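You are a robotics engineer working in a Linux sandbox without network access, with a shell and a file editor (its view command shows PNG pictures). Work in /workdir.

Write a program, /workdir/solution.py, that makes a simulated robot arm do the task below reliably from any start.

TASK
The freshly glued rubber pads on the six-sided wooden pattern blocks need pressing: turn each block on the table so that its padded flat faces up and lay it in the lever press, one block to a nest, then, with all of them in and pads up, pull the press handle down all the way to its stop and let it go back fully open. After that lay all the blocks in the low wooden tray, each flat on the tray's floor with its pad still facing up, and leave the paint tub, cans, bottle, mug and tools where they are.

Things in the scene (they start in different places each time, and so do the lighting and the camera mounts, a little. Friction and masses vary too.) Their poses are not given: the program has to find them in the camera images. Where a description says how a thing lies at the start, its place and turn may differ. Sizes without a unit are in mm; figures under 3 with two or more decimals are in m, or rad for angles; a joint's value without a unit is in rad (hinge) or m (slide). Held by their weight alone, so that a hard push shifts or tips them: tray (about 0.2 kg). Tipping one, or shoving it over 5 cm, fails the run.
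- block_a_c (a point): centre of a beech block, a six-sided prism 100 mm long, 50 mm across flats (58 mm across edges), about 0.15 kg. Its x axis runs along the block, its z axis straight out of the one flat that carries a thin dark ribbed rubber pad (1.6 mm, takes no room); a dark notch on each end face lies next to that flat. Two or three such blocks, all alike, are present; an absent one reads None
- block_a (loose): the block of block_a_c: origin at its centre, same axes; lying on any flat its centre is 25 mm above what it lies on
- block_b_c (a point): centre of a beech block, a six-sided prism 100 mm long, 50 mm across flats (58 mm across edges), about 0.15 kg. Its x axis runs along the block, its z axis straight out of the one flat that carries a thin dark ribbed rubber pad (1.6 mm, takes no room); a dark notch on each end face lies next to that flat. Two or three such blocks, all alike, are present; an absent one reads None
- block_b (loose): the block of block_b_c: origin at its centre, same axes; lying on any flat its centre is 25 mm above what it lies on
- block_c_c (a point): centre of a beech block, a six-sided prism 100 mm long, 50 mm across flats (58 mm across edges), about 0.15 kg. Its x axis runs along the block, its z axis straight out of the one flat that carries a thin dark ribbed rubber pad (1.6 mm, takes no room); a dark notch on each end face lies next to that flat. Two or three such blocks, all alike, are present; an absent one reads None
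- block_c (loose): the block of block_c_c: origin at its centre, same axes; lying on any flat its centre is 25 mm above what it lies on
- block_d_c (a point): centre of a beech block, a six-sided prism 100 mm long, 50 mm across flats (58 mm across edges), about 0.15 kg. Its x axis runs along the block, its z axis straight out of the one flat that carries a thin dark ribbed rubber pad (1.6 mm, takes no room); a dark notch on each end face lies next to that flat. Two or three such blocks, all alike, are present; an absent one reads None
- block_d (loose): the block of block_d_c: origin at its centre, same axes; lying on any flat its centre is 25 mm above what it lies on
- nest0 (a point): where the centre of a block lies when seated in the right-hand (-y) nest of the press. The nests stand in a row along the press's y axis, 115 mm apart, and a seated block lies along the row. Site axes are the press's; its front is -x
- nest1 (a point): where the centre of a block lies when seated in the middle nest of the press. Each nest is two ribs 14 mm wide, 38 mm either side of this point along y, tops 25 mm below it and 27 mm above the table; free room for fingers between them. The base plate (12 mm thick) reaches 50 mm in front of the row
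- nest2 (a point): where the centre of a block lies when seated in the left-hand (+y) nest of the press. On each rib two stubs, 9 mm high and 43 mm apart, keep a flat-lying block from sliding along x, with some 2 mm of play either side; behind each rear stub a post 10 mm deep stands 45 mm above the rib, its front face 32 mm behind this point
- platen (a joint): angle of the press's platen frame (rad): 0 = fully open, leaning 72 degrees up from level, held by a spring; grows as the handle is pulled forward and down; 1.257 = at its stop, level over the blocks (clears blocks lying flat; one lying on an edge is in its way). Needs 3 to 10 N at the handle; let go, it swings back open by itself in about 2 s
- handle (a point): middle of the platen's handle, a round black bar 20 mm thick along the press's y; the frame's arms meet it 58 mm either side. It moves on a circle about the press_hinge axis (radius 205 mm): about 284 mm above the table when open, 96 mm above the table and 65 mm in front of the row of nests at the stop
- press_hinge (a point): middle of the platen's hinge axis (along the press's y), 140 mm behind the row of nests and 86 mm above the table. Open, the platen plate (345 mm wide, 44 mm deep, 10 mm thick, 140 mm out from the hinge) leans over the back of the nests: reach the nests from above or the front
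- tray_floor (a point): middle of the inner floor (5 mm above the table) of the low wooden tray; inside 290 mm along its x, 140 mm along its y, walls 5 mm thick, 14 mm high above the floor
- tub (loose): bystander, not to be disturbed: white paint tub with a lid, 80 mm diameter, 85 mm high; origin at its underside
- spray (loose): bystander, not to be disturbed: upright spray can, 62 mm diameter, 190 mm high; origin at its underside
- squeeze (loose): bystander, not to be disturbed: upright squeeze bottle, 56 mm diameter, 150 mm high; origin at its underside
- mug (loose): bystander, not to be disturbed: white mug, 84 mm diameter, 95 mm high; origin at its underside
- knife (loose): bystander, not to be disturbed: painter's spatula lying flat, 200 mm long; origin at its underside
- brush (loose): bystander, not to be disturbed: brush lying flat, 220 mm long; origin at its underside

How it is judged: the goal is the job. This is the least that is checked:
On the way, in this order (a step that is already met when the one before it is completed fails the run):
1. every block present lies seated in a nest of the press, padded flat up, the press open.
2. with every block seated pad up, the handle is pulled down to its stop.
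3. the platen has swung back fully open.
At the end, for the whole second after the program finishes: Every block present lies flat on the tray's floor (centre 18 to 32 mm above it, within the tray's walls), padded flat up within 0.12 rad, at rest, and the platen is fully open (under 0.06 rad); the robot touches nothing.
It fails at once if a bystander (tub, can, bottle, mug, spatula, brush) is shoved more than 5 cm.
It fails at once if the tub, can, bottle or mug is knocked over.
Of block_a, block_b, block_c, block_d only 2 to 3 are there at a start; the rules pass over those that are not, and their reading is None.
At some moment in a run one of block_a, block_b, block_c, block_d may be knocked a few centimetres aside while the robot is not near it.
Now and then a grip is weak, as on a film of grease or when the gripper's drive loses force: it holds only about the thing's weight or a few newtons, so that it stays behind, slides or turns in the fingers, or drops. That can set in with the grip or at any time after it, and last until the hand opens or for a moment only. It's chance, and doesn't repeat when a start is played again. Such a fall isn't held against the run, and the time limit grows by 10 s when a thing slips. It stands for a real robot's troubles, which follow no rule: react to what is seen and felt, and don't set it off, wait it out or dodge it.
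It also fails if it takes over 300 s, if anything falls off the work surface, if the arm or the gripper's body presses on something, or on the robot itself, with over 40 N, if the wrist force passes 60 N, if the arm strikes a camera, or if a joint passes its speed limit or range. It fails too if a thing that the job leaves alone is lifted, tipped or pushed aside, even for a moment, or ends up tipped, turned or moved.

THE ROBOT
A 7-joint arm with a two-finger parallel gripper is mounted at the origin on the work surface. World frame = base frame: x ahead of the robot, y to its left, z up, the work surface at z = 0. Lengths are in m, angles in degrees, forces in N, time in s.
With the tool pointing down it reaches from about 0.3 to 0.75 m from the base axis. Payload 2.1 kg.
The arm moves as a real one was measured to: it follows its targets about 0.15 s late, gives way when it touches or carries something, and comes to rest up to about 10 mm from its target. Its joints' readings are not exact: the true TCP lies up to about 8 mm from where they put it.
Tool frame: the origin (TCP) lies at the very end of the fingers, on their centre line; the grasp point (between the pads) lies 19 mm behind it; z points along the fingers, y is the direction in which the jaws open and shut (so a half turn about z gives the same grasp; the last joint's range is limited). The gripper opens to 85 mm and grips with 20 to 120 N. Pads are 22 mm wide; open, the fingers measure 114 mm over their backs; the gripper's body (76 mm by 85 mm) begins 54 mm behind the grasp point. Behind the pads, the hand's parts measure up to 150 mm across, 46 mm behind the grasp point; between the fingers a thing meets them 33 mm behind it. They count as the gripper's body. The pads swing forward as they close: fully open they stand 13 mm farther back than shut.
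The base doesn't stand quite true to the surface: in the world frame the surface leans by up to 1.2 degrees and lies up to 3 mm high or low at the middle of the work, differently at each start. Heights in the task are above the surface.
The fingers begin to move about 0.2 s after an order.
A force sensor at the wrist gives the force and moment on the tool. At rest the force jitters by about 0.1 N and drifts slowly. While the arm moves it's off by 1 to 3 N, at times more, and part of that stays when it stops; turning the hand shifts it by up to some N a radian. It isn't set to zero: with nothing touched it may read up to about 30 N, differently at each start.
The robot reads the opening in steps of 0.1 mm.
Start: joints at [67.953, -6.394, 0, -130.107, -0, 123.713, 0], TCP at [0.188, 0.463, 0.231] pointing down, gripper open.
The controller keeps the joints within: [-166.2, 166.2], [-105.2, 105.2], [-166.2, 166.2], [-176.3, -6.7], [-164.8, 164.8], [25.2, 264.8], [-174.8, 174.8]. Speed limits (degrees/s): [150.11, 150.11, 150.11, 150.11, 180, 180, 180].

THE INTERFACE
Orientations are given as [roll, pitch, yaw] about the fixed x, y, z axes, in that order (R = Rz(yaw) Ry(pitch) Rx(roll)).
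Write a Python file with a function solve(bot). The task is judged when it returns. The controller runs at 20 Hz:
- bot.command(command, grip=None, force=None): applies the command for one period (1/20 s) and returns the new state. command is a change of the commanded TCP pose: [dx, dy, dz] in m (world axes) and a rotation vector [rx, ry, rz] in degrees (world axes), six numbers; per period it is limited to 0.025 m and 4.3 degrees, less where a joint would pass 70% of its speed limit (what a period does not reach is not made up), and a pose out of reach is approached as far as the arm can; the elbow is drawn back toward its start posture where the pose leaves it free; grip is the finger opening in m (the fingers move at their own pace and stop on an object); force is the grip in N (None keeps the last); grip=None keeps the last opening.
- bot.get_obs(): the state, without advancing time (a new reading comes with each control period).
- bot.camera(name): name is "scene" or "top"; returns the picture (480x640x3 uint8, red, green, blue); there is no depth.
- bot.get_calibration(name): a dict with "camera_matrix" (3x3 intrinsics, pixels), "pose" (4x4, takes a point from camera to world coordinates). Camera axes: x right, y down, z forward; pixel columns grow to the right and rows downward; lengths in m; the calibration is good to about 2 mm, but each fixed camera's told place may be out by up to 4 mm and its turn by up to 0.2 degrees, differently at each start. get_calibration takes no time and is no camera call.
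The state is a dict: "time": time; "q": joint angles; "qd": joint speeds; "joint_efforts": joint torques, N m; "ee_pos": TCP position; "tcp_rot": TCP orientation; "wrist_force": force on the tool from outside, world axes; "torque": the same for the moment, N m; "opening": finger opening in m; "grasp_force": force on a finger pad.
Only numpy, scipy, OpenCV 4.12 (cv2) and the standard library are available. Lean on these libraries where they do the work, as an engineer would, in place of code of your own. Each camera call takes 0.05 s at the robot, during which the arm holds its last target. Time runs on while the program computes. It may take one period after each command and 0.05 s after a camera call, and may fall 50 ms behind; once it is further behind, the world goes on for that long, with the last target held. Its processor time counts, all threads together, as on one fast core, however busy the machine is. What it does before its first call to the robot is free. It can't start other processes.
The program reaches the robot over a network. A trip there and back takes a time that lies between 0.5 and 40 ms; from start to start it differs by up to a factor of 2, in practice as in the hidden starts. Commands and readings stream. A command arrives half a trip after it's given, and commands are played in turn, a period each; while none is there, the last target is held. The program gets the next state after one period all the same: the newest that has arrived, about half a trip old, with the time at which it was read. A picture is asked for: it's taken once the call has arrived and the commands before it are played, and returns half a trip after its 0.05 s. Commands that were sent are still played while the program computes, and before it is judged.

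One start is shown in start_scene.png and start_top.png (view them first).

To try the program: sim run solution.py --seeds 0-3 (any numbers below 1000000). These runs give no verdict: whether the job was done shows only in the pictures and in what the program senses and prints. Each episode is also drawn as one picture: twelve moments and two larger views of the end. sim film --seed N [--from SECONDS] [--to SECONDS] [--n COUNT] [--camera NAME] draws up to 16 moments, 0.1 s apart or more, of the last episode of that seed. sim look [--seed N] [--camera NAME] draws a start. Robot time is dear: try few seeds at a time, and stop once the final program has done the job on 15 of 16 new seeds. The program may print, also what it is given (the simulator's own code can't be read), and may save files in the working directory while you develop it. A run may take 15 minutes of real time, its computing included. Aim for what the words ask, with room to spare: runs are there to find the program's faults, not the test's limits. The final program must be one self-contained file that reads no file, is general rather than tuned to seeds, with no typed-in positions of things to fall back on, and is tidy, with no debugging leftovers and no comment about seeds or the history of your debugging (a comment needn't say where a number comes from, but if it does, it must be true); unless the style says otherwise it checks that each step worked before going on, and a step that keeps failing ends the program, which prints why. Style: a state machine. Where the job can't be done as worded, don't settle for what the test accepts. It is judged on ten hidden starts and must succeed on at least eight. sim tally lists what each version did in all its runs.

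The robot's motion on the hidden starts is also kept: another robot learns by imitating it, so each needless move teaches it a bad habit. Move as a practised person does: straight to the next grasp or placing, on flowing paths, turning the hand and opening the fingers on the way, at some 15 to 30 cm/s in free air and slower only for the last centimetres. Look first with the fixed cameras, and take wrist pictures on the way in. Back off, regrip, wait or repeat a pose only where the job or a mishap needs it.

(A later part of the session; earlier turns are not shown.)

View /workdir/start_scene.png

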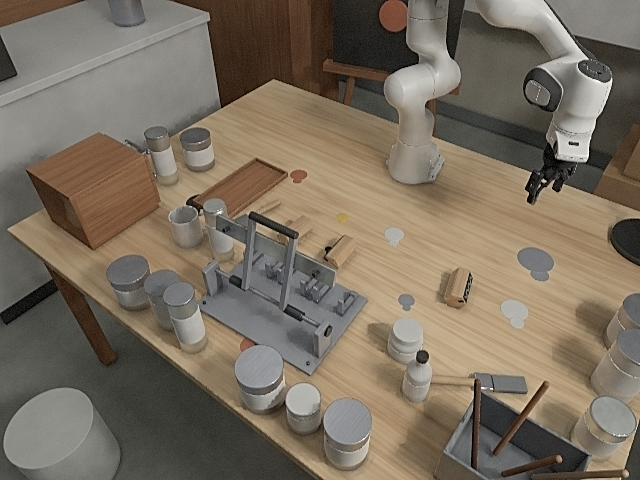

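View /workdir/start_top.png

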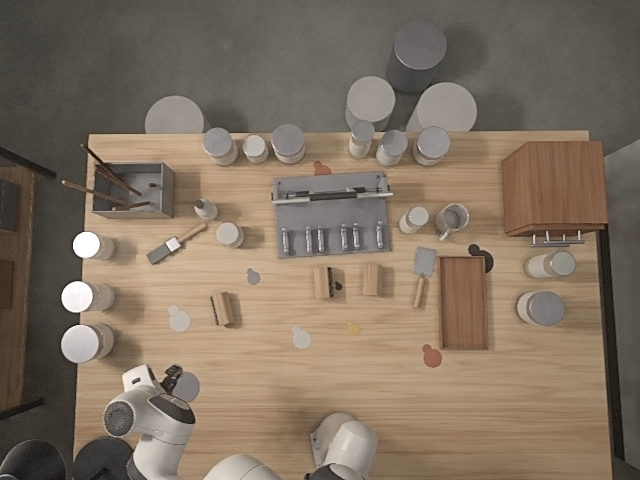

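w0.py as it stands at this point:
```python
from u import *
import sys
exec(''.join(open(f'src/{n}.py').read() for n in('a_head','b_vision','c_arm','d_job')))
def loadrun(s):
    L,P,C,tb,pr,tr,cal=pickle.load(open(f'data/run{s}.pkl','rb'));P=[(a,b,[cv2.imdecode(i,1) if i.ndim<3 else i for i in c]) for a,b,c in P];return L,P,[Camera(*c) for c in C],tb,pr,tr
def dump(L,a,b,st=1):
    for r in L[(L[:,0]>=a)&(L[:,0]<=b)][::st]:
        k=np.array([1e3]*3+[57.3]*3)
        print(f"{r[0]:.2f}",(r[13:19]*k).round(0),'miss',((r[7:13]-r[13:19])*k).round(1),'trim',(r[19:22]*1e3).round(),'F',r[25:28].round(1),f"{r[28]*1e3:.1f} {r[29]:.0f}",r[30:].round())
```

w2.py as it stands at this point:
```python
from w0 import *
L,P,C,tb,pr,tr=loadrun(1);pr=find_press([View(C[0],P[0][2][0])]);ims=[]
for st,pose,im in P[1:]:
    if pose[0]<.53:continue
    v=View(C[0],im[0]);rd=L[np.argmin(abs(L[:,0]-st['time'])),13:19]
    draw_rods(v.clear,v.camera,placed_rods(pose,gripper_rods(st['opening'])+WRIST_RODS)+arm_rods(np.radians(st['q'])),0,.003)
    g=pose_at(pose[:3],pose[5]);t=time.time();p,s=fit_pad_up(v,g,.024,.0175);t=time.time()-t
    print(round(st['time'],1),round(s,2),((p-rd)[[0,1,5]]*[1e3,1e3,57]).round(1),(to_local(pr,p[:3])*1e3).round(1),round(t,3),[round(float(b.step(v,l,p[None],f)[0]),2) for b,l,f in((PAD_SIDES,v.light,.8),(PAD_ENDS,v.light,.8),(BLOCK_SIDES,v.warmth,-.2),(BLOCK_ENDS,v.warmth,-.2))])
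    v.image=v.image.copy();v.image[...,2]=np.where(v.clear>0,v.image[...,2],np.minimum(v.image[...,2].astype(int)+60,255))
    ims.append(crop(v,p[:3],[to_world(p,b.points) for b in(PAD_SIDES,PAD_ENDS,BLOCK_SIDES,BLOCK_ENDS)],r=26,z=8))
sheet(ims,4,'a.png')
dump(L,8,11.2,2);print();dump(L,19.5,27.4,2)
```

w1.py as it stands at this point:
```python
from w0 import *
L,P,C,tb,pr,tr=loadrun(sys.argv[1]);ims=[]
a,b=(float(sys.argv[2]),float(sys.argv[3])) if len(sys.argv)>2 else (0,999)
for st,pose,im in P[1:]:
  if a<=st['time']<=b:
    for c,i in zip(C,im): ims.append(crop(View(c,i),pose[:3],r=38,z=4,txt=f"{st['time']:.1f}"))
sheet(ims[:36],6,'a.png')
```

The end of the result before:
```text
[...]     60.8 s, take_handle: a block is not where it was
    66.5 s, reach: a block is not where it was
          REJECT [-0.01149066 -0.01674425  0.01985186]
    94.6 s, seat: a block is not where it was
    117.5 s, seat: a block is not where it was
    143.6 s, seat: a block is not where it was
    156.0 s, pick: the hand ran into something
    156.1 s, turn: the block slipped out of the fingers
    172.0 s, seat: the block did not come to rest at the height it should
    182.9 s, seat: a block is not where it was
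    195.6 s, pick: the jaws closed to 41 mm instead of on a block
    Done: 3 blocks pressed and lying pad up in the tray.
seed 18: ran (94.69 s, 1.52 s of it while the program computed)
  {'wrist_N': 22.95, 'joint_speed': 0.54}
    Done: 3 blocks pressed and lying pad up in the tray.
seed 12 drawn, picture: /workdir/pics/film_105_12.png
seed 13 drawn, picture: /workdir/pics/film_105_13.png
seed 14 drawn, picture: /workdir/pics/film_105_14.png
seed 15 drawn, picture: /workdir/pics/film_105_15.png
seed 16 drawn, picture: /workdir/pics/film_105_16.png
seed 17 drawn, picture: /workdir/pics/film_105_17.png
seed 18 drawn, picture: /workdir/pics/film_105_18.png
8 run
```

```bash
cd /workdir; cat > lg.sh <<'E'
grep -v -E "route|learn" data/log$1.txt | sed 's/q=.*//; s/array//g; s/  */ /g' | awk -v a=$2 -v b=$3 '$1+0>0{t=$1+0} t>=a&&t<=b' | cut -c1-420
E
bash lg.sh 17 50 200; cat > w2.py <<'E'
from w0 import *
L,P,C,tb,pr,tr=loadrun(sys.argv[1]);ims=[];last=-9
for st,pose,im in P[1:]:
  if float(sys.argv[2])<=st['time']<=float(sys.argv[3]) and st['time']>last+1.5:
    last=st['time']
    for c,i in zip(C,(im*2)[:2]): ims.append(crop(View(c,i),pr[:3]+[-.02,0,.05],r=75,z=2,txt=f"{st['time']:.1f}"))
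sheet(ims[:36],6,'a.png')
E
python3 w2.py 17 50 160
```

View /workdir/a.png

```text
 50.69 seat 
 held 0.48 along 4.0 across -2.8 yaw -0.3
 lowered True [-0.7 -0. 2.7 -0.2 -0.2 0.2] 0.049210000000000004
 seated 0 0.51 press=[ -1.1 115. 52. ] yaw -0.7
 seated 1 0.47 press=[-1.5 -1.9 52. ] yaw 2.0
 seated 2 0.47 press=[ 1.8 -115.6 52. ] yaw -0.0
 57.10 choose 
 57.10 take_handle 
 seated 2 0.02 press=[ 7.2 -112.6 52. ] yaw -2.3
 60.8 s, take_handle: a block is not where it was
 60.75 recover 
 found [(0.51, ([ 0.522, -0.304, 0.025]), ([0., 0., 0.])), (0.33, ([ 0.282, -0.353, 0.025]), ([ 0., 0., -74.])), (0.28, ([ 0.568, -0.466, 0.025]), ([ 0., 0., 19.])), (0.23, ([ 0.475, -0.491, 0.025]), ([ 0., 0., -91.])), (0.1, ([0.721, 0.268, 0.025]), ([ 0., 0., -89.])), (0.57, ([ 0.554, -0.097, 0.027]), ([ 8., 0., -91.])), (0.24, ([ 0.548, -0.14 , 0.035]), ([ 3., -6., 36.])), (0.34, ([ 0.552, -0.062, 0.028]), ([ 40.,
 platen -0.007
 62.10 choose 
 grip [ 0.554 -0.097 0.027] [ 30. 0. -91.] 0.08 pad 150 cost 0.68
 62.10 reach 
 seated 0 0.51 press=[ -1.1 115. 52. ] yaw -0.7
 seated 1 0.51 press=[-1.4 -2.5 52. ] yaw 2.0
 follow 2 sight 8 0.57>0.48>0.48 d=[-1.6 -2.5 -1.4] k=0 press=[ -72.2 -115.6 26.8]
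 66.5 s, reach: a block is not where it was
 66.46 recover 
 seated 0 0.51 press=[ -1.1 115. 52. ] yaw -0.7
 seated 1 0.51 press=[-1.4 -2.5 52. ] yaw 2.0
 found [(0.44, ([ 0.488, -0.476, 0.025]), ([ 0., 0., -87.])), (0.35, ([ 0.262, -0.374, 0.025]), ([ 0., 0., -89.])), (0.31, ([ 0.328, -0.219, 0.025]), ([ 0., 0., -88.])), (0.1, ([0.701, 0.248, 0.025]), ([ 0., 0., -84.])), (0.08, ([0.301, 0.208, 0.025]), ([ 0., 0., -88.])), (0.51, ([ 0.561, -0.096, 0.037]), ([ 0., 0., -91.])), (0.22, ([ 0.557, -0.142, 0.038]), ([45., -4., 51.])), (0.49, ([ 0.513, -0.397, 0.031]), ([3.,
 platen -0.007
 67.92 choose 
 grip [ 0.561 -0.096 0.037] [ 30. 0. -91.] 0.08 pad -90 cost 1.56
 67.92 reach 
 seated 0 0.51 press=[ -1.1 115. 52. ] yaw -0.7
 seated 1 0.51 press=[-1.4 -2.5 52. ] yaw 2.0
 follow 2 sight 8 0.51>0.51>0.51 d=[-1.5 -1.9 1.4] k=0 press=[ -65. -114.4 37. ]
 69.08 pick 
 before close [-0.5 -0.6 0.8 -0.1 -0.7 0.2]
 closed 0.048811 53.01293866708875 [-11.3 -3.1 -5. -1.1 -0.6 -0.3]
 71.63 turn 
 lowered True [-3. 0.8 10.9 0.1 0.3 -0.2] 0.048811
 REJECT [-0.01149066 -0.01674425 0.01985186]
 seated 0 0.51 press=[ -1.1 115. 52. ] yaw -0.7
 seated 1 0.52 press=[-1.4 -2.5 52. ] yaw 2.0
 follow 2 sight 11 0.48>0.69>0.69 d=[4.9 4.9 1.7] k=4 press=[-148.8 -66.6 25. ]
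 74.18 choose 
 grip [ 0.477 -0.049 0.025] [ 30. 0. -34.] 0.08 pad 150 cost 0.01
 74.18 pick 
 before close [-2.2 3. -2.9 -0.4 0. -0.1]
 closed 0.049210000000000004 52.98234128393233 [-0.2 2.5 -0.1 0.2 -0.1 -0.5]
 75.63 turn 
 lowered True [-2.1 -5.2 0.2 -0.5 -0.3 -0.1] 0.049210000000000004
 seated 0 0.51 press=[ -0.2 115. 52. ] yaw 0.4
 seated 1 0.50 press=[-1.4 -2.5 52. ] yaw 2.7
 follow 2 unseen 5.3
 78.73 choose 
 grip [ 0.474 -0.052 0.025] [ 30. 0. -34.] 0.08 pad 90 cost 0.24
 78.73 pick 
 before close [ 1. 2.5 -2.2 0.3 0.1 0.2]
 closed 0.049077 52.102930918335915 [ 4.2 3.5 1.8 0.4 -0.4 0.2]
 82.18 turn 
 lowered True [-2.8 -4.4 0.9 -0.5 -0.2 -0.3] 0.049077
 seated 0 0.52 press=[ -0.2 115. 52. ] yaw 0.6
 seated 1 0.50 press=[-1.4 -2.5 52. ] yaw 2.7
 follow 2 unseen 5.3
 85.34 choose 
 grip [ 0.476 -0.052 0.025] [ 30. 0. -34.] 0.08 pad 30 cost 0.24
 85.34 pick 
 before close [ 0.8 2.1 -2.1 0.3 0. 0.1]
 closed 0.049077 51.99278207786847 [ 3.7 2.2 1.3 0.2 -0.5 0.2]
 88.79 seat 
 held 0.45 along -2.1 across 0.0 yaw 0.0
 lowered True [-0.3 0.2 7.5 -0. 0. -0.1] 0.049077
 seated 0 0.51 press=[ -0.8 115. 52. ] yaw -0.8
 seated 1 0.48 press=[-1.5 -1.9 52. ] yaw 1.8
 94.6 s, seat: a block is not where it was
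 94.64 recover 
 seated 0 0.51 press=[ -0.8 115. 52. ] yaw -0.8
 seated 1 0.49 press=[-0.9 -2.5 52. ] yaw 1.8
 found [(0.48, ([ 0.513, -0.289, 0.025]), ([0., 0., 0.])), (0.31, ([ 0.567, -0.466, 0.025]), ([ 0., 0., 19.])), (0.28, ([ 0.284, -0.366, 0.025]), ([ 0., 0., -79.])), (0.24, ([ 0.474, -0.491, 0.025]), ([ 0., 0., -90.])), (0.1, ([0.698, 0.256, 0.025]), ([ 0., 0., -84.])), (0.09, ([0.323, 0.21 , 0.025]), ([ 0., 0., -89.]))]
 seated 0 0.51 press=[ -0.8 115. 52. ] yaw -0.8
 seated 1 0.48 press=[-0.9 -2. 52. ] yaw 1.4
 found [(0.41, ([ 0.516, -0.286, 0.025]), ([ 0., 0., -6.])), (0.35, ([ 0.262, -0.374, 0.025]), ([ 0., 0., -89.])), (0.28, ([ 0.567, -0.464, 0.025]), ([ 0., 0., 19.])), (0.1, ([0.74 , 0.256, 0.025]), ([ 0., 0., -91.])), (0.09, ([0.305, 0.203, 0.025]), ([ 0., 0., -80.])), (0.67, ([ 0.622, -0.1 , 0.064]), ([ 47., 0., -91.])), (0.2, ([ 0.626, -0.143, 0.063]), ([ 27., 20., -87.])), (0.18, ([ 0.636, -0.074, 0.085]), ([ 29.
 platen -0.007
 101.36 choose 
 grip [ 0.622 -0.1 0.064] [-17. -0. 89.] 0.08 pad 30 cost 0.78
 101.36 reach 
 seated 0 0.51 press=[ -0.8 115. 52. ] yaw -0.8
 seated 1 0.49 press=[-0.9 -2.3 52. ] yaw 1.4
 follow 2 unseen 1.5
 104.61 pick 
 before close [-0. 0.5 0.8 0.1 0.1 0.1]
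 closed 0.049077 50.83088502287865 [-0.6 -0.2 1.4 0.1 -0. -0. ]
 107.06 turn 
 lowered True [-4.1 -3.8 15.2 1.1 0.1 0.8] 0.048545000000000005
 seated 0 0.52 press=[ -0.8 115. 52. ] yaw -0.8
 seated 1 0.52 press=[-1.4 -2.3 52. ] yaw 1.8
 follow 2 sight 13 0.48>0.39>0.63 d=[ 9.8 -10. -2.2] k=0 press=[-120.8 63.4 25. ]
 110.42 choose 
 grip [0.507 0.081 0.025] [-30. 0. 38.] 0.08 pad 30 cost 0.02
 110.42 pick 
 before close [ 0.7 -4.1 -2.1 0.1 0.1 -0.2]
 closed 0.049210000000000004 52.14015741075855 [ 3. -4. 0.7 -0.2 -0.2 0. ]
 112.09 seat 
 held 0.42 along -0.0 across 1.5 yaw 2.2
 lowered True [-1.1 0.2 -1. -0. -0. -0.1] 0.049210000000000004
 seated 0 0.51 press=[ -0.8 115. 52. ] yaw -0.8
 seated 1 0.48 press=[-1.4 -2.3 52. ] yaw 1.8
 117.5 s, seat: a block is not where it was
 117.49 recover 
 seated 0 0.51 press=[ -0.8 115. 52. ] yaw -0.8
 seated 1 0.50 press=[-0.9 -2.3 52. ] yaw 1.8
 found [(0.45, ([ 0.513, -0.29 , 0.025]), ([0., 0., 0.])), (0.3, ([ 0.566, -0.464, 0.025]), ([ 0., 0., 18.])), (0.27, ([ 0.285, -0.367, 0.025]), ([ 0., 0., -79.])), (0.27, ([ 0.488, -0.49 , 0.025]), ([ 0., 0., -85.])), (0.12, ([0.739, 0.256, 0.025]), ([ 0., 0., -91.])), (0.09, ([0.303, 0.203, 0.025]), ([ 0., 0., -83.]))]
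 seated 0 0.51 press=[ -0.8 115. 52. ] yaw -0.8
 seated 1 0.47 press=[-1.4 -2.3 52. ] yaw 1.8
 found [(0.4, ([ 0.513, -0.29 , 0.025]), ([0., 0., 1.])), (0.33, ([ 0.262, -0.374, 0.025]), ([ 0., 0., -89.])), (0.29, ([ 0.567, -0.464, 0.025]), ([ 0., 0., 18.])), (0.1, ([0.304, 0.203, 0.025]), ([ 0., 0., -79.])), (0.1, ([0.74 , 0.256, 0.025]), ([ 0., 0., -92.])), (0.69, ([ 0.622, -0.097, 0.063]), ([-11., 0., -90.])), (0.16, ([ 0.612, -0.144, 0.063]), ([ 35., 20., -87.])), (0.14, ([ 0.652, -0.071, 0.097]), ([ 47., 
 platen -0.007
 124.34 choose 
 grip [ 0.622 -0.097 0.063] [-19. -0. 90.] 0.08 pad 30 cost 0.78
 124.34 reach 
 seated 0 0.51 press=[ -0.8 115. 52. ] yaw -0.8
 seated 1 0.49 press=[-1.4 -2.3 52. ] yaw 1.8
 follow 2 unseen 3.3
 127.59 pick 
 before close [0. 0.5 0.8 0.1 0.1 0.1]
 closed 0.048678000000000006 51.00751496851444 [-0.7 -0.1 1.1 0.1 -0.1 -0.1]
 130.09 turn 
 lowered True [ 0. 0.1 13.8 -0.4 -0.4 0.1] 0.048545000000000005
 seated 0 0.52 press=[ -0.8 115. 52. ] yaw -0.8
 seated 1 0.52 press=[-1.4 -2.3 52. ] yaw 1.8
 follow 2 sight 14 0.48>0.39>0.62 d=[ 8.4 -11.8 -3. ] k=0 press=[-118.9 68.9 25. ]
 133.65 choose 
 grip [0.509 0.086 0.025] [-30. 0. 37.] 0.08 pad 30 cost 0.32
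 133.65 reach 
 seated 0 0.52 press=[ -0.8 115. 52. ] yaw -0.8
 seated 1 0.52 press=[-0.9 -2.3 52. ] yaw 1.4
 follow 2 sight 24 0.62>0.69>0.69 d=[0. 0. 0.8] k=0 press=[-118.9 68.9 25. ]
 135.62 pick 
 before close [-0. 0.6 -2.4 0. -0. 0. ]
 closed 0.049077 52.66623354982585 [ 3.2 1.8 1. -0.1 -0.4 0.1]
 137.82 seat 
 held 0.45 along -1.5 across 0.4 yaw 1.4
 lowered True [ 0.1 -0.2 -2.3 -0.2 0.1 -0.1] 0.049077
 seated 0 0.51 press=[ -0.8 115. 52. ] yaw -0.8
 seated 1 0.48 press=[-1.4 -2.3 52. ] yaw 1.8
 143.6 s, seat: a block is not where it was
 143.57 recover 
 seated 0 0.50 press=[ -0.8 115. 52. ] yaw -0.8
 seated 1 0.50 press=[-0.9 -2.3 52. ] yaw 1.4
 found [(0.46, ([ 0.513, -0.29 , 0.025]), ([0., 0., 0.])), (0.31, ([ 0.566, -0.469, 0.025]), ([ 0., 0., 21.])), (0.29, ([ 0.285, -0.365, 0.025]), ([ 0., 0., -78.])), (0.28, ([ 0.488, -0.485, 0.025]), ([ 0., 0., -85.])), (0.09, ([0.72 , 0.256, 0.025]), ([ 0., 0., -91.])), (0.09, ([0.324, 0.209, 0.025]), ([ 0., 0., -89.]))]
 seated 0 0.51 press=[ -0.8 115. 52. ] yaw -0.8
 seated 1 0.47 press=[-1.4 -2.3 52. ] yaw 1.8
 found [(0.42, ([ 0.522, -0.306, 0.025]), ([ 0., 0., -1.])), (0.34, ([ 0.262, -0.374, 0.025]), ([ 0., 0., -89.])), (0.28, ([ 0.568, -0.466, 0.025]), ([ 0., 0., 19.])), (0.11, ([0.739, 0.257, 0.025]), ([ 0., 0., -92.])), (0.1, ([0.323, 0.208, 0.025]), ([ 0., 0., -88.])), (0.69, ([ 0.623, -0.098, 0.063]), ([ 49., 0., -91.])), (0.17, ([ 0.626, -0.142, 0.063]), ([ 24., 18., -87.])), (0.59, ([ 0.613, -0.074, 0.082]), ([ 3
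 platen -0.007
 150.38 choose 
 grip [ 0.623 -0.098 0.063] [-19. -0. 89.] 0.08 pad 30 cost 0.78
 150.38 reach 
 seated 0 0.51 press=[ -0.8 115. 52. ] yaw -0.8
 seated 1 0.49 press=[-0.9 -2.3 52. ] yaw 1.8
 follow 2 unseen 1.8
 153.64 pick 
 before close [-0.1 0.5 0.8 0.1 0.1 0.2]
 156.0 s, pick: the hand ran into something
 156.04 recover 
 156.04 turn 
 156.1 s, turn: the block slipped out of the fingers
 156.14 recover 
 seated 0 0.51 press=[ -0.8 115. 52. ] yaw -0.8
 seated 1 0.48 press=[-1.4 -2.3 52. ] yaw 1.8
 found [(0.48, ([ 0.513, -0.29 , 0.025]), ([0., 0., 0.])), (0.35, ([ 0.488, -0.485, 0.025]), ([ 0., 0., -86.])), (0.29, ([ 0.567, -0.463, 0.025]), ([ 0., 0., 17.])), (0.26, ([ 0.261, -0.366, 0.025]), ([ 0., 0., -85.])), (0.11, ([0.739, 0.258, 0.025]), ([ 0., 0., -91.])), (0.08, ([0.323, 0.209, 0.025]), ([ 0., 0., -89.])), (0.35, ([ 0.64 , -0.07 , 0.091]), ([ 14., 26., -84.])), (0.14, ([ 0.652, -0.172, 0.075]), ([ 37.
 seated 0 0.51 press=[ -0.8 115. 52. ] yaw -0.8
 seated 1 0.47 press=[-1.4 -2.3 52. ] yaw 1.8
 found [(0.42, ([ 0.513, -0.29 , 0.025]), ([ 0., 0., -0.])), (0.33, ([ 0.262, -0.373, 0.025]), ([ 0., 0., -89.])), (0.28, ([ 0.567, -0.465, 0.025]), ([ 0., 0., 19.])), (0.28, ([ 0.546, -0.113, 0.025]), ([ 0., 0., -92.])), (0.1, ([0.305, 0.203, 0.025]), ([ 0., 0., -81.])), (0.08, ([0.699, 0.255, 0.025]), ([ 0., 0., -84.])), (0.64, ([ 0.623, -0.098, 0.062]), ([ 3., 0., -91.])), (0.15, ([ 0.63, -0.15, 0.06]), ([ 28., 32
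 platen -0.007
 163.62 choose 
 grip [ 0.623 -0.098 0.062] [-30. 0. 89.] 0.08 pad 30 cost 0.79
 163.62 reach 
 seated 0 0.51 press=[ -0.8 115. 52. ] yaw -0.8
 seated 1 0.47 press=[-1.4 -2.3 52. ] yaw 1.8
 follow 2 sight 8 0.64>0.64>0.64 d=[-1.5 0. -1.4] k=0 press=[ -3.3 -113.3 61.8]
 166.97 pick 
 before close [ 1.3 -1.2 1.5 -0.1 -0.2 -0.2]
 closed 0.049875 50.80972903640941 [-2.9 1. -2.2 0.4 -0.3 0. ]
 169.47 seat 
 held 0.44 along -1.5 across -1.0 yaw -0.4
 lowered True [-2.8 -1.2 13.6 0.1 0.1 0.1] 0.049875
 172.0 s, seat: the block did not come to rest at the height it should
 172.02 recover 
 172.02 turn 
 lowered True [ 0.5 0.2 12.7 -0.3 -0.2 0.1] 0.049875
 seated 0 0.52 press=[ -0.8 115. 52. ] yaw -0.8
 seated 1 0.52 press=[-0.9 -2.3 52. ] yaw 1.4
 follow 2 sight 13 0.48>0.28>0.63 d=[ 4.4 -13.2 -1.6] k=0 press=[-120.3 65. 25. ]
 175.42 choose 
 grip [0.508 0.082 0.025] [-30. 0. 38.] 0.08 pad 30 cost 0.02
 175.42 pick 
 before close [-1.2 -0.6 -2.8 0.4 0.1 -0.1]
 closed 0.048944 56.33209898136556 [ 2.6 -1.1 2.3 -0.2 -0.2 0. ]
 177.10 seat 
 held 0.42 along 1.9 across -0.0 yaw 0.4
 lowered True [ 0. -0.3 -3.1 -0.2 0.1 -0.1] 0.048944
 seated 0 0.51 press=[ -0.8 115. 52. ] yaw -0.8
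 seated 1 0.48 press=[-1.4 -2.3 52. ] yaw 1.8
 182.9 s, seat: a block is not where it was
 182.86 recover 
 seated 0 0.51 press=[ -0.8 115. 52. ] yaw -0.8
 seated 1 0.49 press=[-0.9 -2.3 52. ] yaw 1.4
 found [(0.45, ([ 0.513, -0.289, 0.025]), ([0., 0., 0.])), (0.32, ([ 0.566, -0.465, 0.025]), ([ 0., 0., 16.])), (0.26, ([ 0.488, -0.478, 0.025]), ([ 0., 0., -88.])), (0.26, ([ 0.263, -0.366, 0.025]), ([ 0., 0., -88.])), (0.1, ([0.694, 0.257, 0.025]), ([ 0., 0., -87.])), (0.09, ([0.305, 0.203, 0.025]), ([ 0., 0., -82.]))]
 seated 0 0.51 press=[ -0.8 115. 52. ] yaw -0.8
 seated 1 0.47 press=[-1.4 -2.3 52. ] yaw 1.8
 found [(0.41, ([ 0.513, -0.29 , 0.025]), ([0., 0., 0.])), (0.33, ([ 0.262, -0.374, 0.025]), ([ 0., 0., -89.])), (0.28, ([ 0.567, -0.464, 0.025]), ([ 0., 0., 19.])), (0.1, ([0.322, 0.205, 0.025]), ([ 0., 0., -88.])), (0.1, ([0.741, 0.256, 0.025]), ([ 0., 0., -90.])), (0.66, ([ 0.621, -0.097, 0.064]), ([ 43., 0., -91.])), (0.17, ([ 0.626, -0.141, 0.064]), ([ 27., 16., -87.])), (0.2, ([ 0.637, -0.073, 0.086]), ([ 27., 
 platen -0.007
 189.65 choose 
 grip [ 0.621 -0.097 0.064] [-13. -0. 89.] 0.08 pad 30 cost 0.77
 189.65 reach 
 seated 0 0.51 press=[ -0.8 115. 52. ] yaw -0.8
 seated 1 0.50 press=[-1.4 -2.3 52. ] yaw 1.8
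 follow 2 unseen 1.0
 192.90 pick 
 before close [-0.3 0.3 0.8 0.1 0.2 0.4]
 closed 0.040565000000000004 45.18042566254735 [-0.1 -0.3 6.7 -0.2 -0. -0. ]
 195.6 s, pick: the jaws closed to 41 mm instead of on a block
 195.55 recover 
 seated 0 0.51 press=[ -0.8 115. 52. ] yaw -0.8
 seated 1 0.50 press=[-0.9 -2.3 52. ] yaw 1.4
 follow 2 unseen 1.0
 platen -0.007
 197.91 choose 
 grip [ 0.621 -0.097 0.064] [-13. -0. 89.] 0.08 pad 30 cost 0.39
 197.91 reach 
 seated 0 0.51 press=[ -0.8 115. 52. ] yaw -0.8
 seated 1 0.50 press=[-1.4 -2.3 52. ] yaw 1.8
 follow 2 unseen 1.0
 199.26 pick 
 before close [-0.3 0.1 0.8 0.1 0. -0. ]
 closed 0.046284000000000006 44.222617680206895 [ 0.6 -0.1 1.7 -0.1 -0. -0.1]
```

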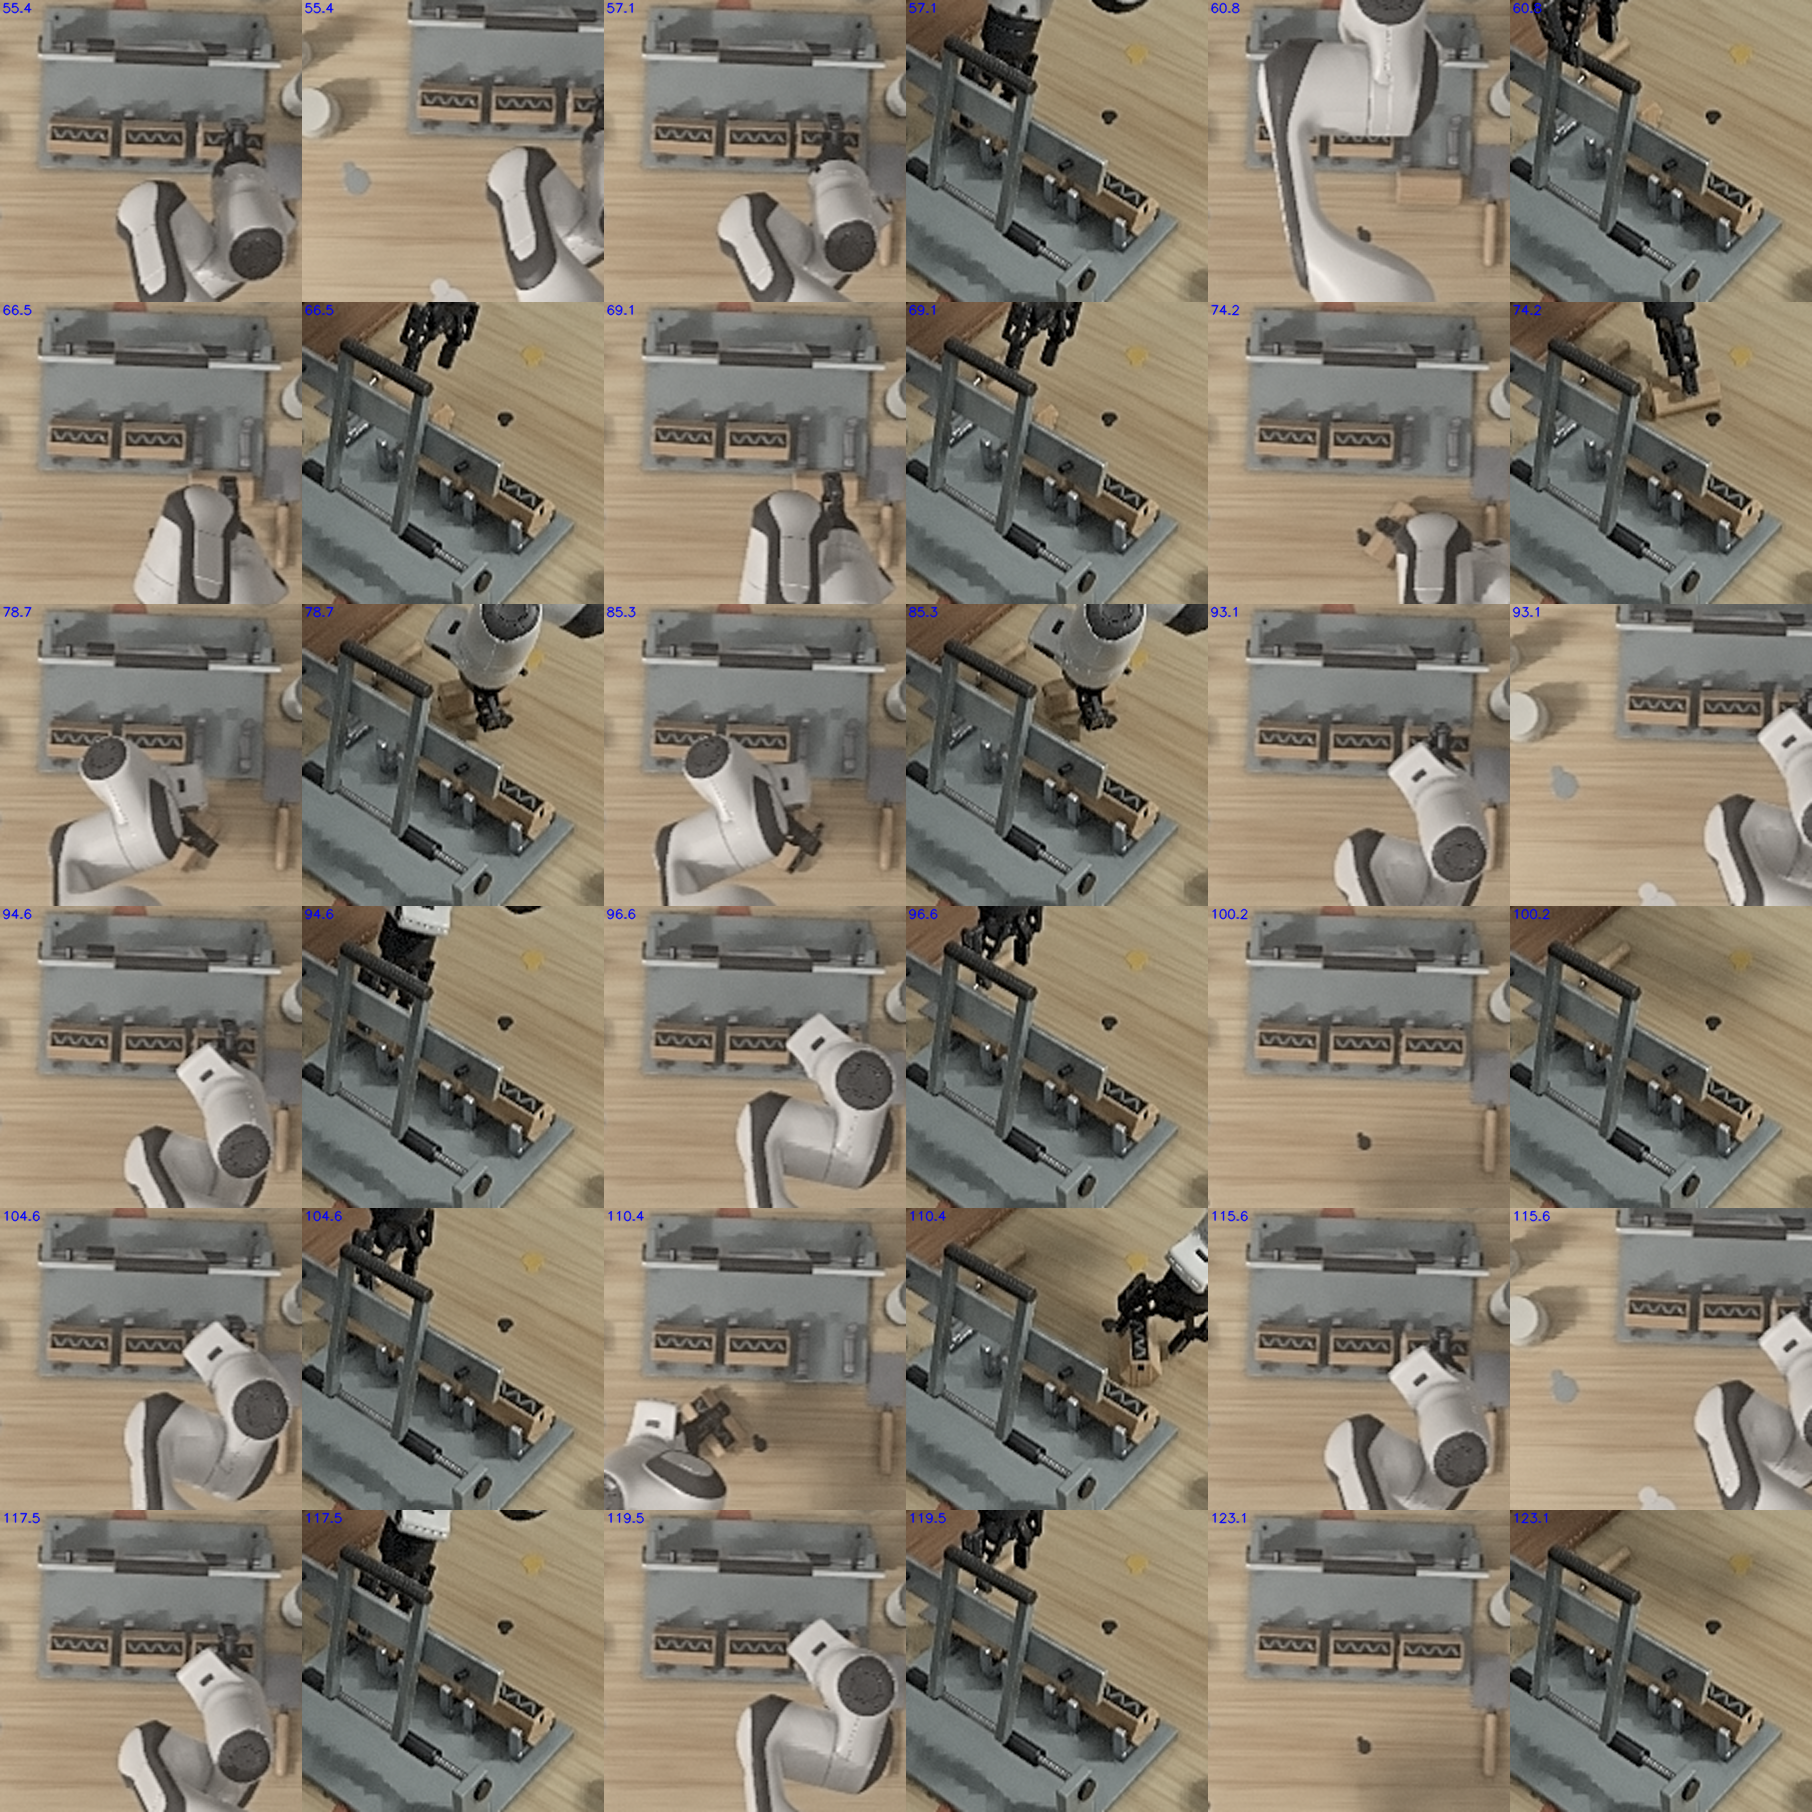

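```bash
cd /workdir; bash lg.sh 15 30 90; python3 w1.py 15 36 82; grep -h held data/log1[1-8].txt | awk '{print $2}' | sort | tr '\n' ' '
```

View /workdir/a.png

```text
 30.88 seat 
 held 0.49 along 4.9 across -5.1 yaw -0.7
 lowered True [-1. -0.3 -0.2 0. -0. -0. ] 0.049077
 seated 0 0.50 press=[ 1.3 115.3 52. ] yaw 0.6
 seated 1 0.43 press=[-0.9 -1.8 52. ] yaw -0.8
 follow 2 sight 15 0.57>0.61>0.61 d=[-0.6 0. -0.5] k=0 press=[-168. -159.8 25. ]
 36.68 choose 
 grip [ 0.413 -0.106 0.025] [30. 0. 18.] 0.08 pad 90 cost 0.81
 36.68 reach 
 seated 0 0.51 press=[ 0.8 114.7 52. ] yaw 0.6
 seated 1 0.52 press=[ 0.2 -2.9 52. ] yaw 0.1
 follow 2 sight 14 0.61>0.48>0.48 d=[0.6 0. 0.5] k=0 press=[-167.4 -159.8 25. ]
 40.8 s, reach: a block is not where it was
 40.79 recover 
 seated 0 0.51 press=[ 1.4 114.8 52. ] yaw 1.0
 seated 1 0.52 press=[ 0.2 -2.9 52. ] yaw 0.1
 found [(0.44, ([ 0.542, -0.298, 0.025]), ([ 0., 0., -91.])), (0.26, ([0.193, 0.599, 0.025]), ([ 0., 0., -91.])), (0.23, ([ 0.288, -0.439, 0.025]), ([ 0., 0., -89.])), (-0.11, ([0.154, 0.486, 0.025]), ([ 0., 0., -14.])), (0.51, ([ 0.329, -0.364, 0.033]), ([7., 2., 3.])), (0.43, ([ 0.285, -0.36 , 0.033]), ([18., 0., -6.])), (0.34, ([0.54 , 0.126, 0.034]), ([31., 0., 83.]))]
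 platen 0.009
 42.26 choose 
 grip [ 0.329 -0.364 0.033] [30. 0. 3.] 0.08 pad 30 cost 0.87
 42.26 reach 
 seated 0 0.50 press=[ 1.4 114.8 52. ] yaw 1.0
 seated 1 0.52 press=[ 0.2 -2.9 52. ] yaw 0.1
 follow 2 sight 25 0.51>0.35>0.35 d=[-1.5 -1.5 -0.9] k=1 press=[-233.2 -424.9 33.3]
 45.4 s, reach: a block is not where it was
 45.41 recover 
 seated 0 0.51 press=[ 1.4 114.8 52. ] yaw 1.0
 seated 1 0.52 press=[ 0.2 -2.9 52. ] yaw 0.1
 found [(0.56, ([ 0.413, -0.106, 0.025]), ([ 0., 0., 19.])), (0.35, ([ 0.54 , -0.296, 0.025]), ([ 0., 0., -90.])), (0.24, ([ 0.448, -0.454, 0.025]), ([ 0., 0., -90.])), (0.21, ([ 0.555, -0.429, 0.025]), ([0., 0., 5.])), (0.18, ([ 0.662, -0.203, 0.025]), ([ 0., 0., -94.])), (-0.05, ([0.196, 0.504, 0.025]), ([ 0., 0., 72.])), (0.26, ([0.535, 0.132, 0.034]), ([ 0., -12., -90.])), (0.43, ([ 0.244, -0.359, 0.03 ]), ([ 19.
 platen 0.009
 46.67 choose 
 grip [ 0.413 -0.106 0.025] [30. 0. 19.] 0.08 pad 150 cost 0.61
 46.67 reach 
 seated 0 0.51 press=[ 1.4 114.8 52. ] yaw 1.0
 seated 1 0.52 press=[ 0.2 -2.9 52. ] yaw 0.1
 follow 2 sight 15 0.56>0.50>0.50 d=[0.6 0. 0. ] k=0 press=[-167.4 -159.5 25. ]
 49.28 pick 
 before close [ 2.3 0.9 -2.9 -0.1 0. 0.1]
 closed 0.048944 55.15350070261775 [ 4.1 1.7 4.2 0.2 -0.1 0.2]
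 51.69 turn 
 lowered True [-0.3 -2.4 -0.8 -0.2 -0.1 -0.2] 0.048944
 seated 0 0.50 press=[ 1.3 115.3 52. ] yaw 0.6
 seated 1 0.51 press=[ 0.2 -2.9 52. ] yaw 0.1
 follow 2 sight 13 0.48>0.54>0.54 d=[-4. -4. -0.8] k=1 press=[-201.1 -121.6 25. ]
 55.34 choose 
 grip [ 0.383 -0.066 0.025] [-30. 0. 18.] 0.08 pad -150 cost 0.01
 55.34 pick 
 before close [-0.9 -0.8 -2.6 0.2 -0. -0. ]
 closed 0.049210000000000004 52.55830998066813 [ 0.9 -0.6 -0.1 -0.1 -0.3 0.1]
 56.92 turn 
 lowered True [-0.8 2.9 -2.6 -0. 0.1 0.2] 0.049210000000000004
 seated 0 0.51 press=[ 0.8 114.7 52. ] yaw 0.6
 seated 1 0.52 press=[ 0.2 -2.9 52. ] yaw 0.1
 follow 2 sight 9 0.48>0.61>0.61 d=[ 4. 2.5 -3.1] k=0 press=[-198.5 -101.6 25. ]
 60.73 choose 
 grip [ 0.387 -0.046 0.025] [-30. 0. 15.] 0.08 pad -90 cost 0.24
 60.73 pick 
 before close [ 1.4 -1.8 -2.1 -0.3 -0.1 -0.1]
 closed 0.049077 55.598629200831056 [ 4.7 -4.4 2.6 -0.5 -0.4 -0.2]
 64.67 turn 
 lowered True [-0.8 3.9 -1.6 0. 0. 0.2] 0.049077
 seated 0 0.51 press=[ 0.8 114.7 52. ] yaw 0.6
 seated 1 0.52 press=[ 0.2 -2.9 52. ] yaw 0.1
 follow 2 sight 9 0.48>0.71>0.71 d=[ 2.5 -2.5 -0.8] k=0 press=[-191.9 -104.1 25. ]
 68.33 choose 
 grip [ 0.393 -0.049 0.025] [-30. 0. 14.] 0.08 pad -30 cost 0.24
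 68.33 pick 
 before close [ 1.3 -0.1 -1.9 -0.3 -0.1 -0. ]
 closed 0.049077 52.44317474775016 [ 4.2 0.1 1.6 -0.2 -0.5 -0.1]
 72.18 seat 
 held 0.39 along -1.0 across -2.2 yaw 0.3
 76.1 s, seat: the block in the hand is not seen pad up
 76.08 recover 
 76.08 turn 
 lowered True [-2. -1. -0.9 -0.4 0. -0.2] 0.049077
 seated 0 0.50 press=[ 1.3 115.3 52. ] yaw 0.6
 seated 1 0.52 press=[ 0.2 -2.9 52. ] yaw 0.1
 follow 2 sight 13 0.48>0.58>0.58 d=[-4. 0. 0.1] k=0 press=[-162.6 -83.8 25. ]
 79.68 choose 
 grip [ 0.424 -0.031 0.025] [ 30. 0. -33.] 0.08 pad -30 cost 0.0
 79.68 pick 
 before close [-1.2 -0.1 -2.3 -0.3 -0.1 0.3]
 closed 0.049077 52.53770012408495 [ 2.4 -0.2 1.4 0.2 -0. -0.4]
 81.28 seat 
 held 0.42 along 0.9 across -0.5 yaw 0.5
 lowered True [-0.8 0.1 5.2 0.1 -0.1 0. ] 0.049077
 seated 0 0.51 press=[ 0.8 114.7 52. ] yaw 0.6
 seated 1 0.49 press=[ 0.2 -2.5 52. ] yaw 0.1
 seated 2 0.42 press=[ -1.2 -116. 52. ] yaw 0.1
 86.29 choose 
 86.29 take_handle 
 seated 2 0.42 press=[ -1.3 -115.6 52. ] yaw 0.9
 handle 0.018221 [-0.5 -0. 1.3 0. -0. -0.2]
0.39 0.42 0.42 0.42 0.43 0.44 0.45 0.45 0.45 0.47 0.48 0.49 0.50 0.51 0.53 0.54 0.55 0.56 0.57 0.58 0.58 0.59 0.59 0.59 0.61 0.61 0.62 0.62 0.65
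```

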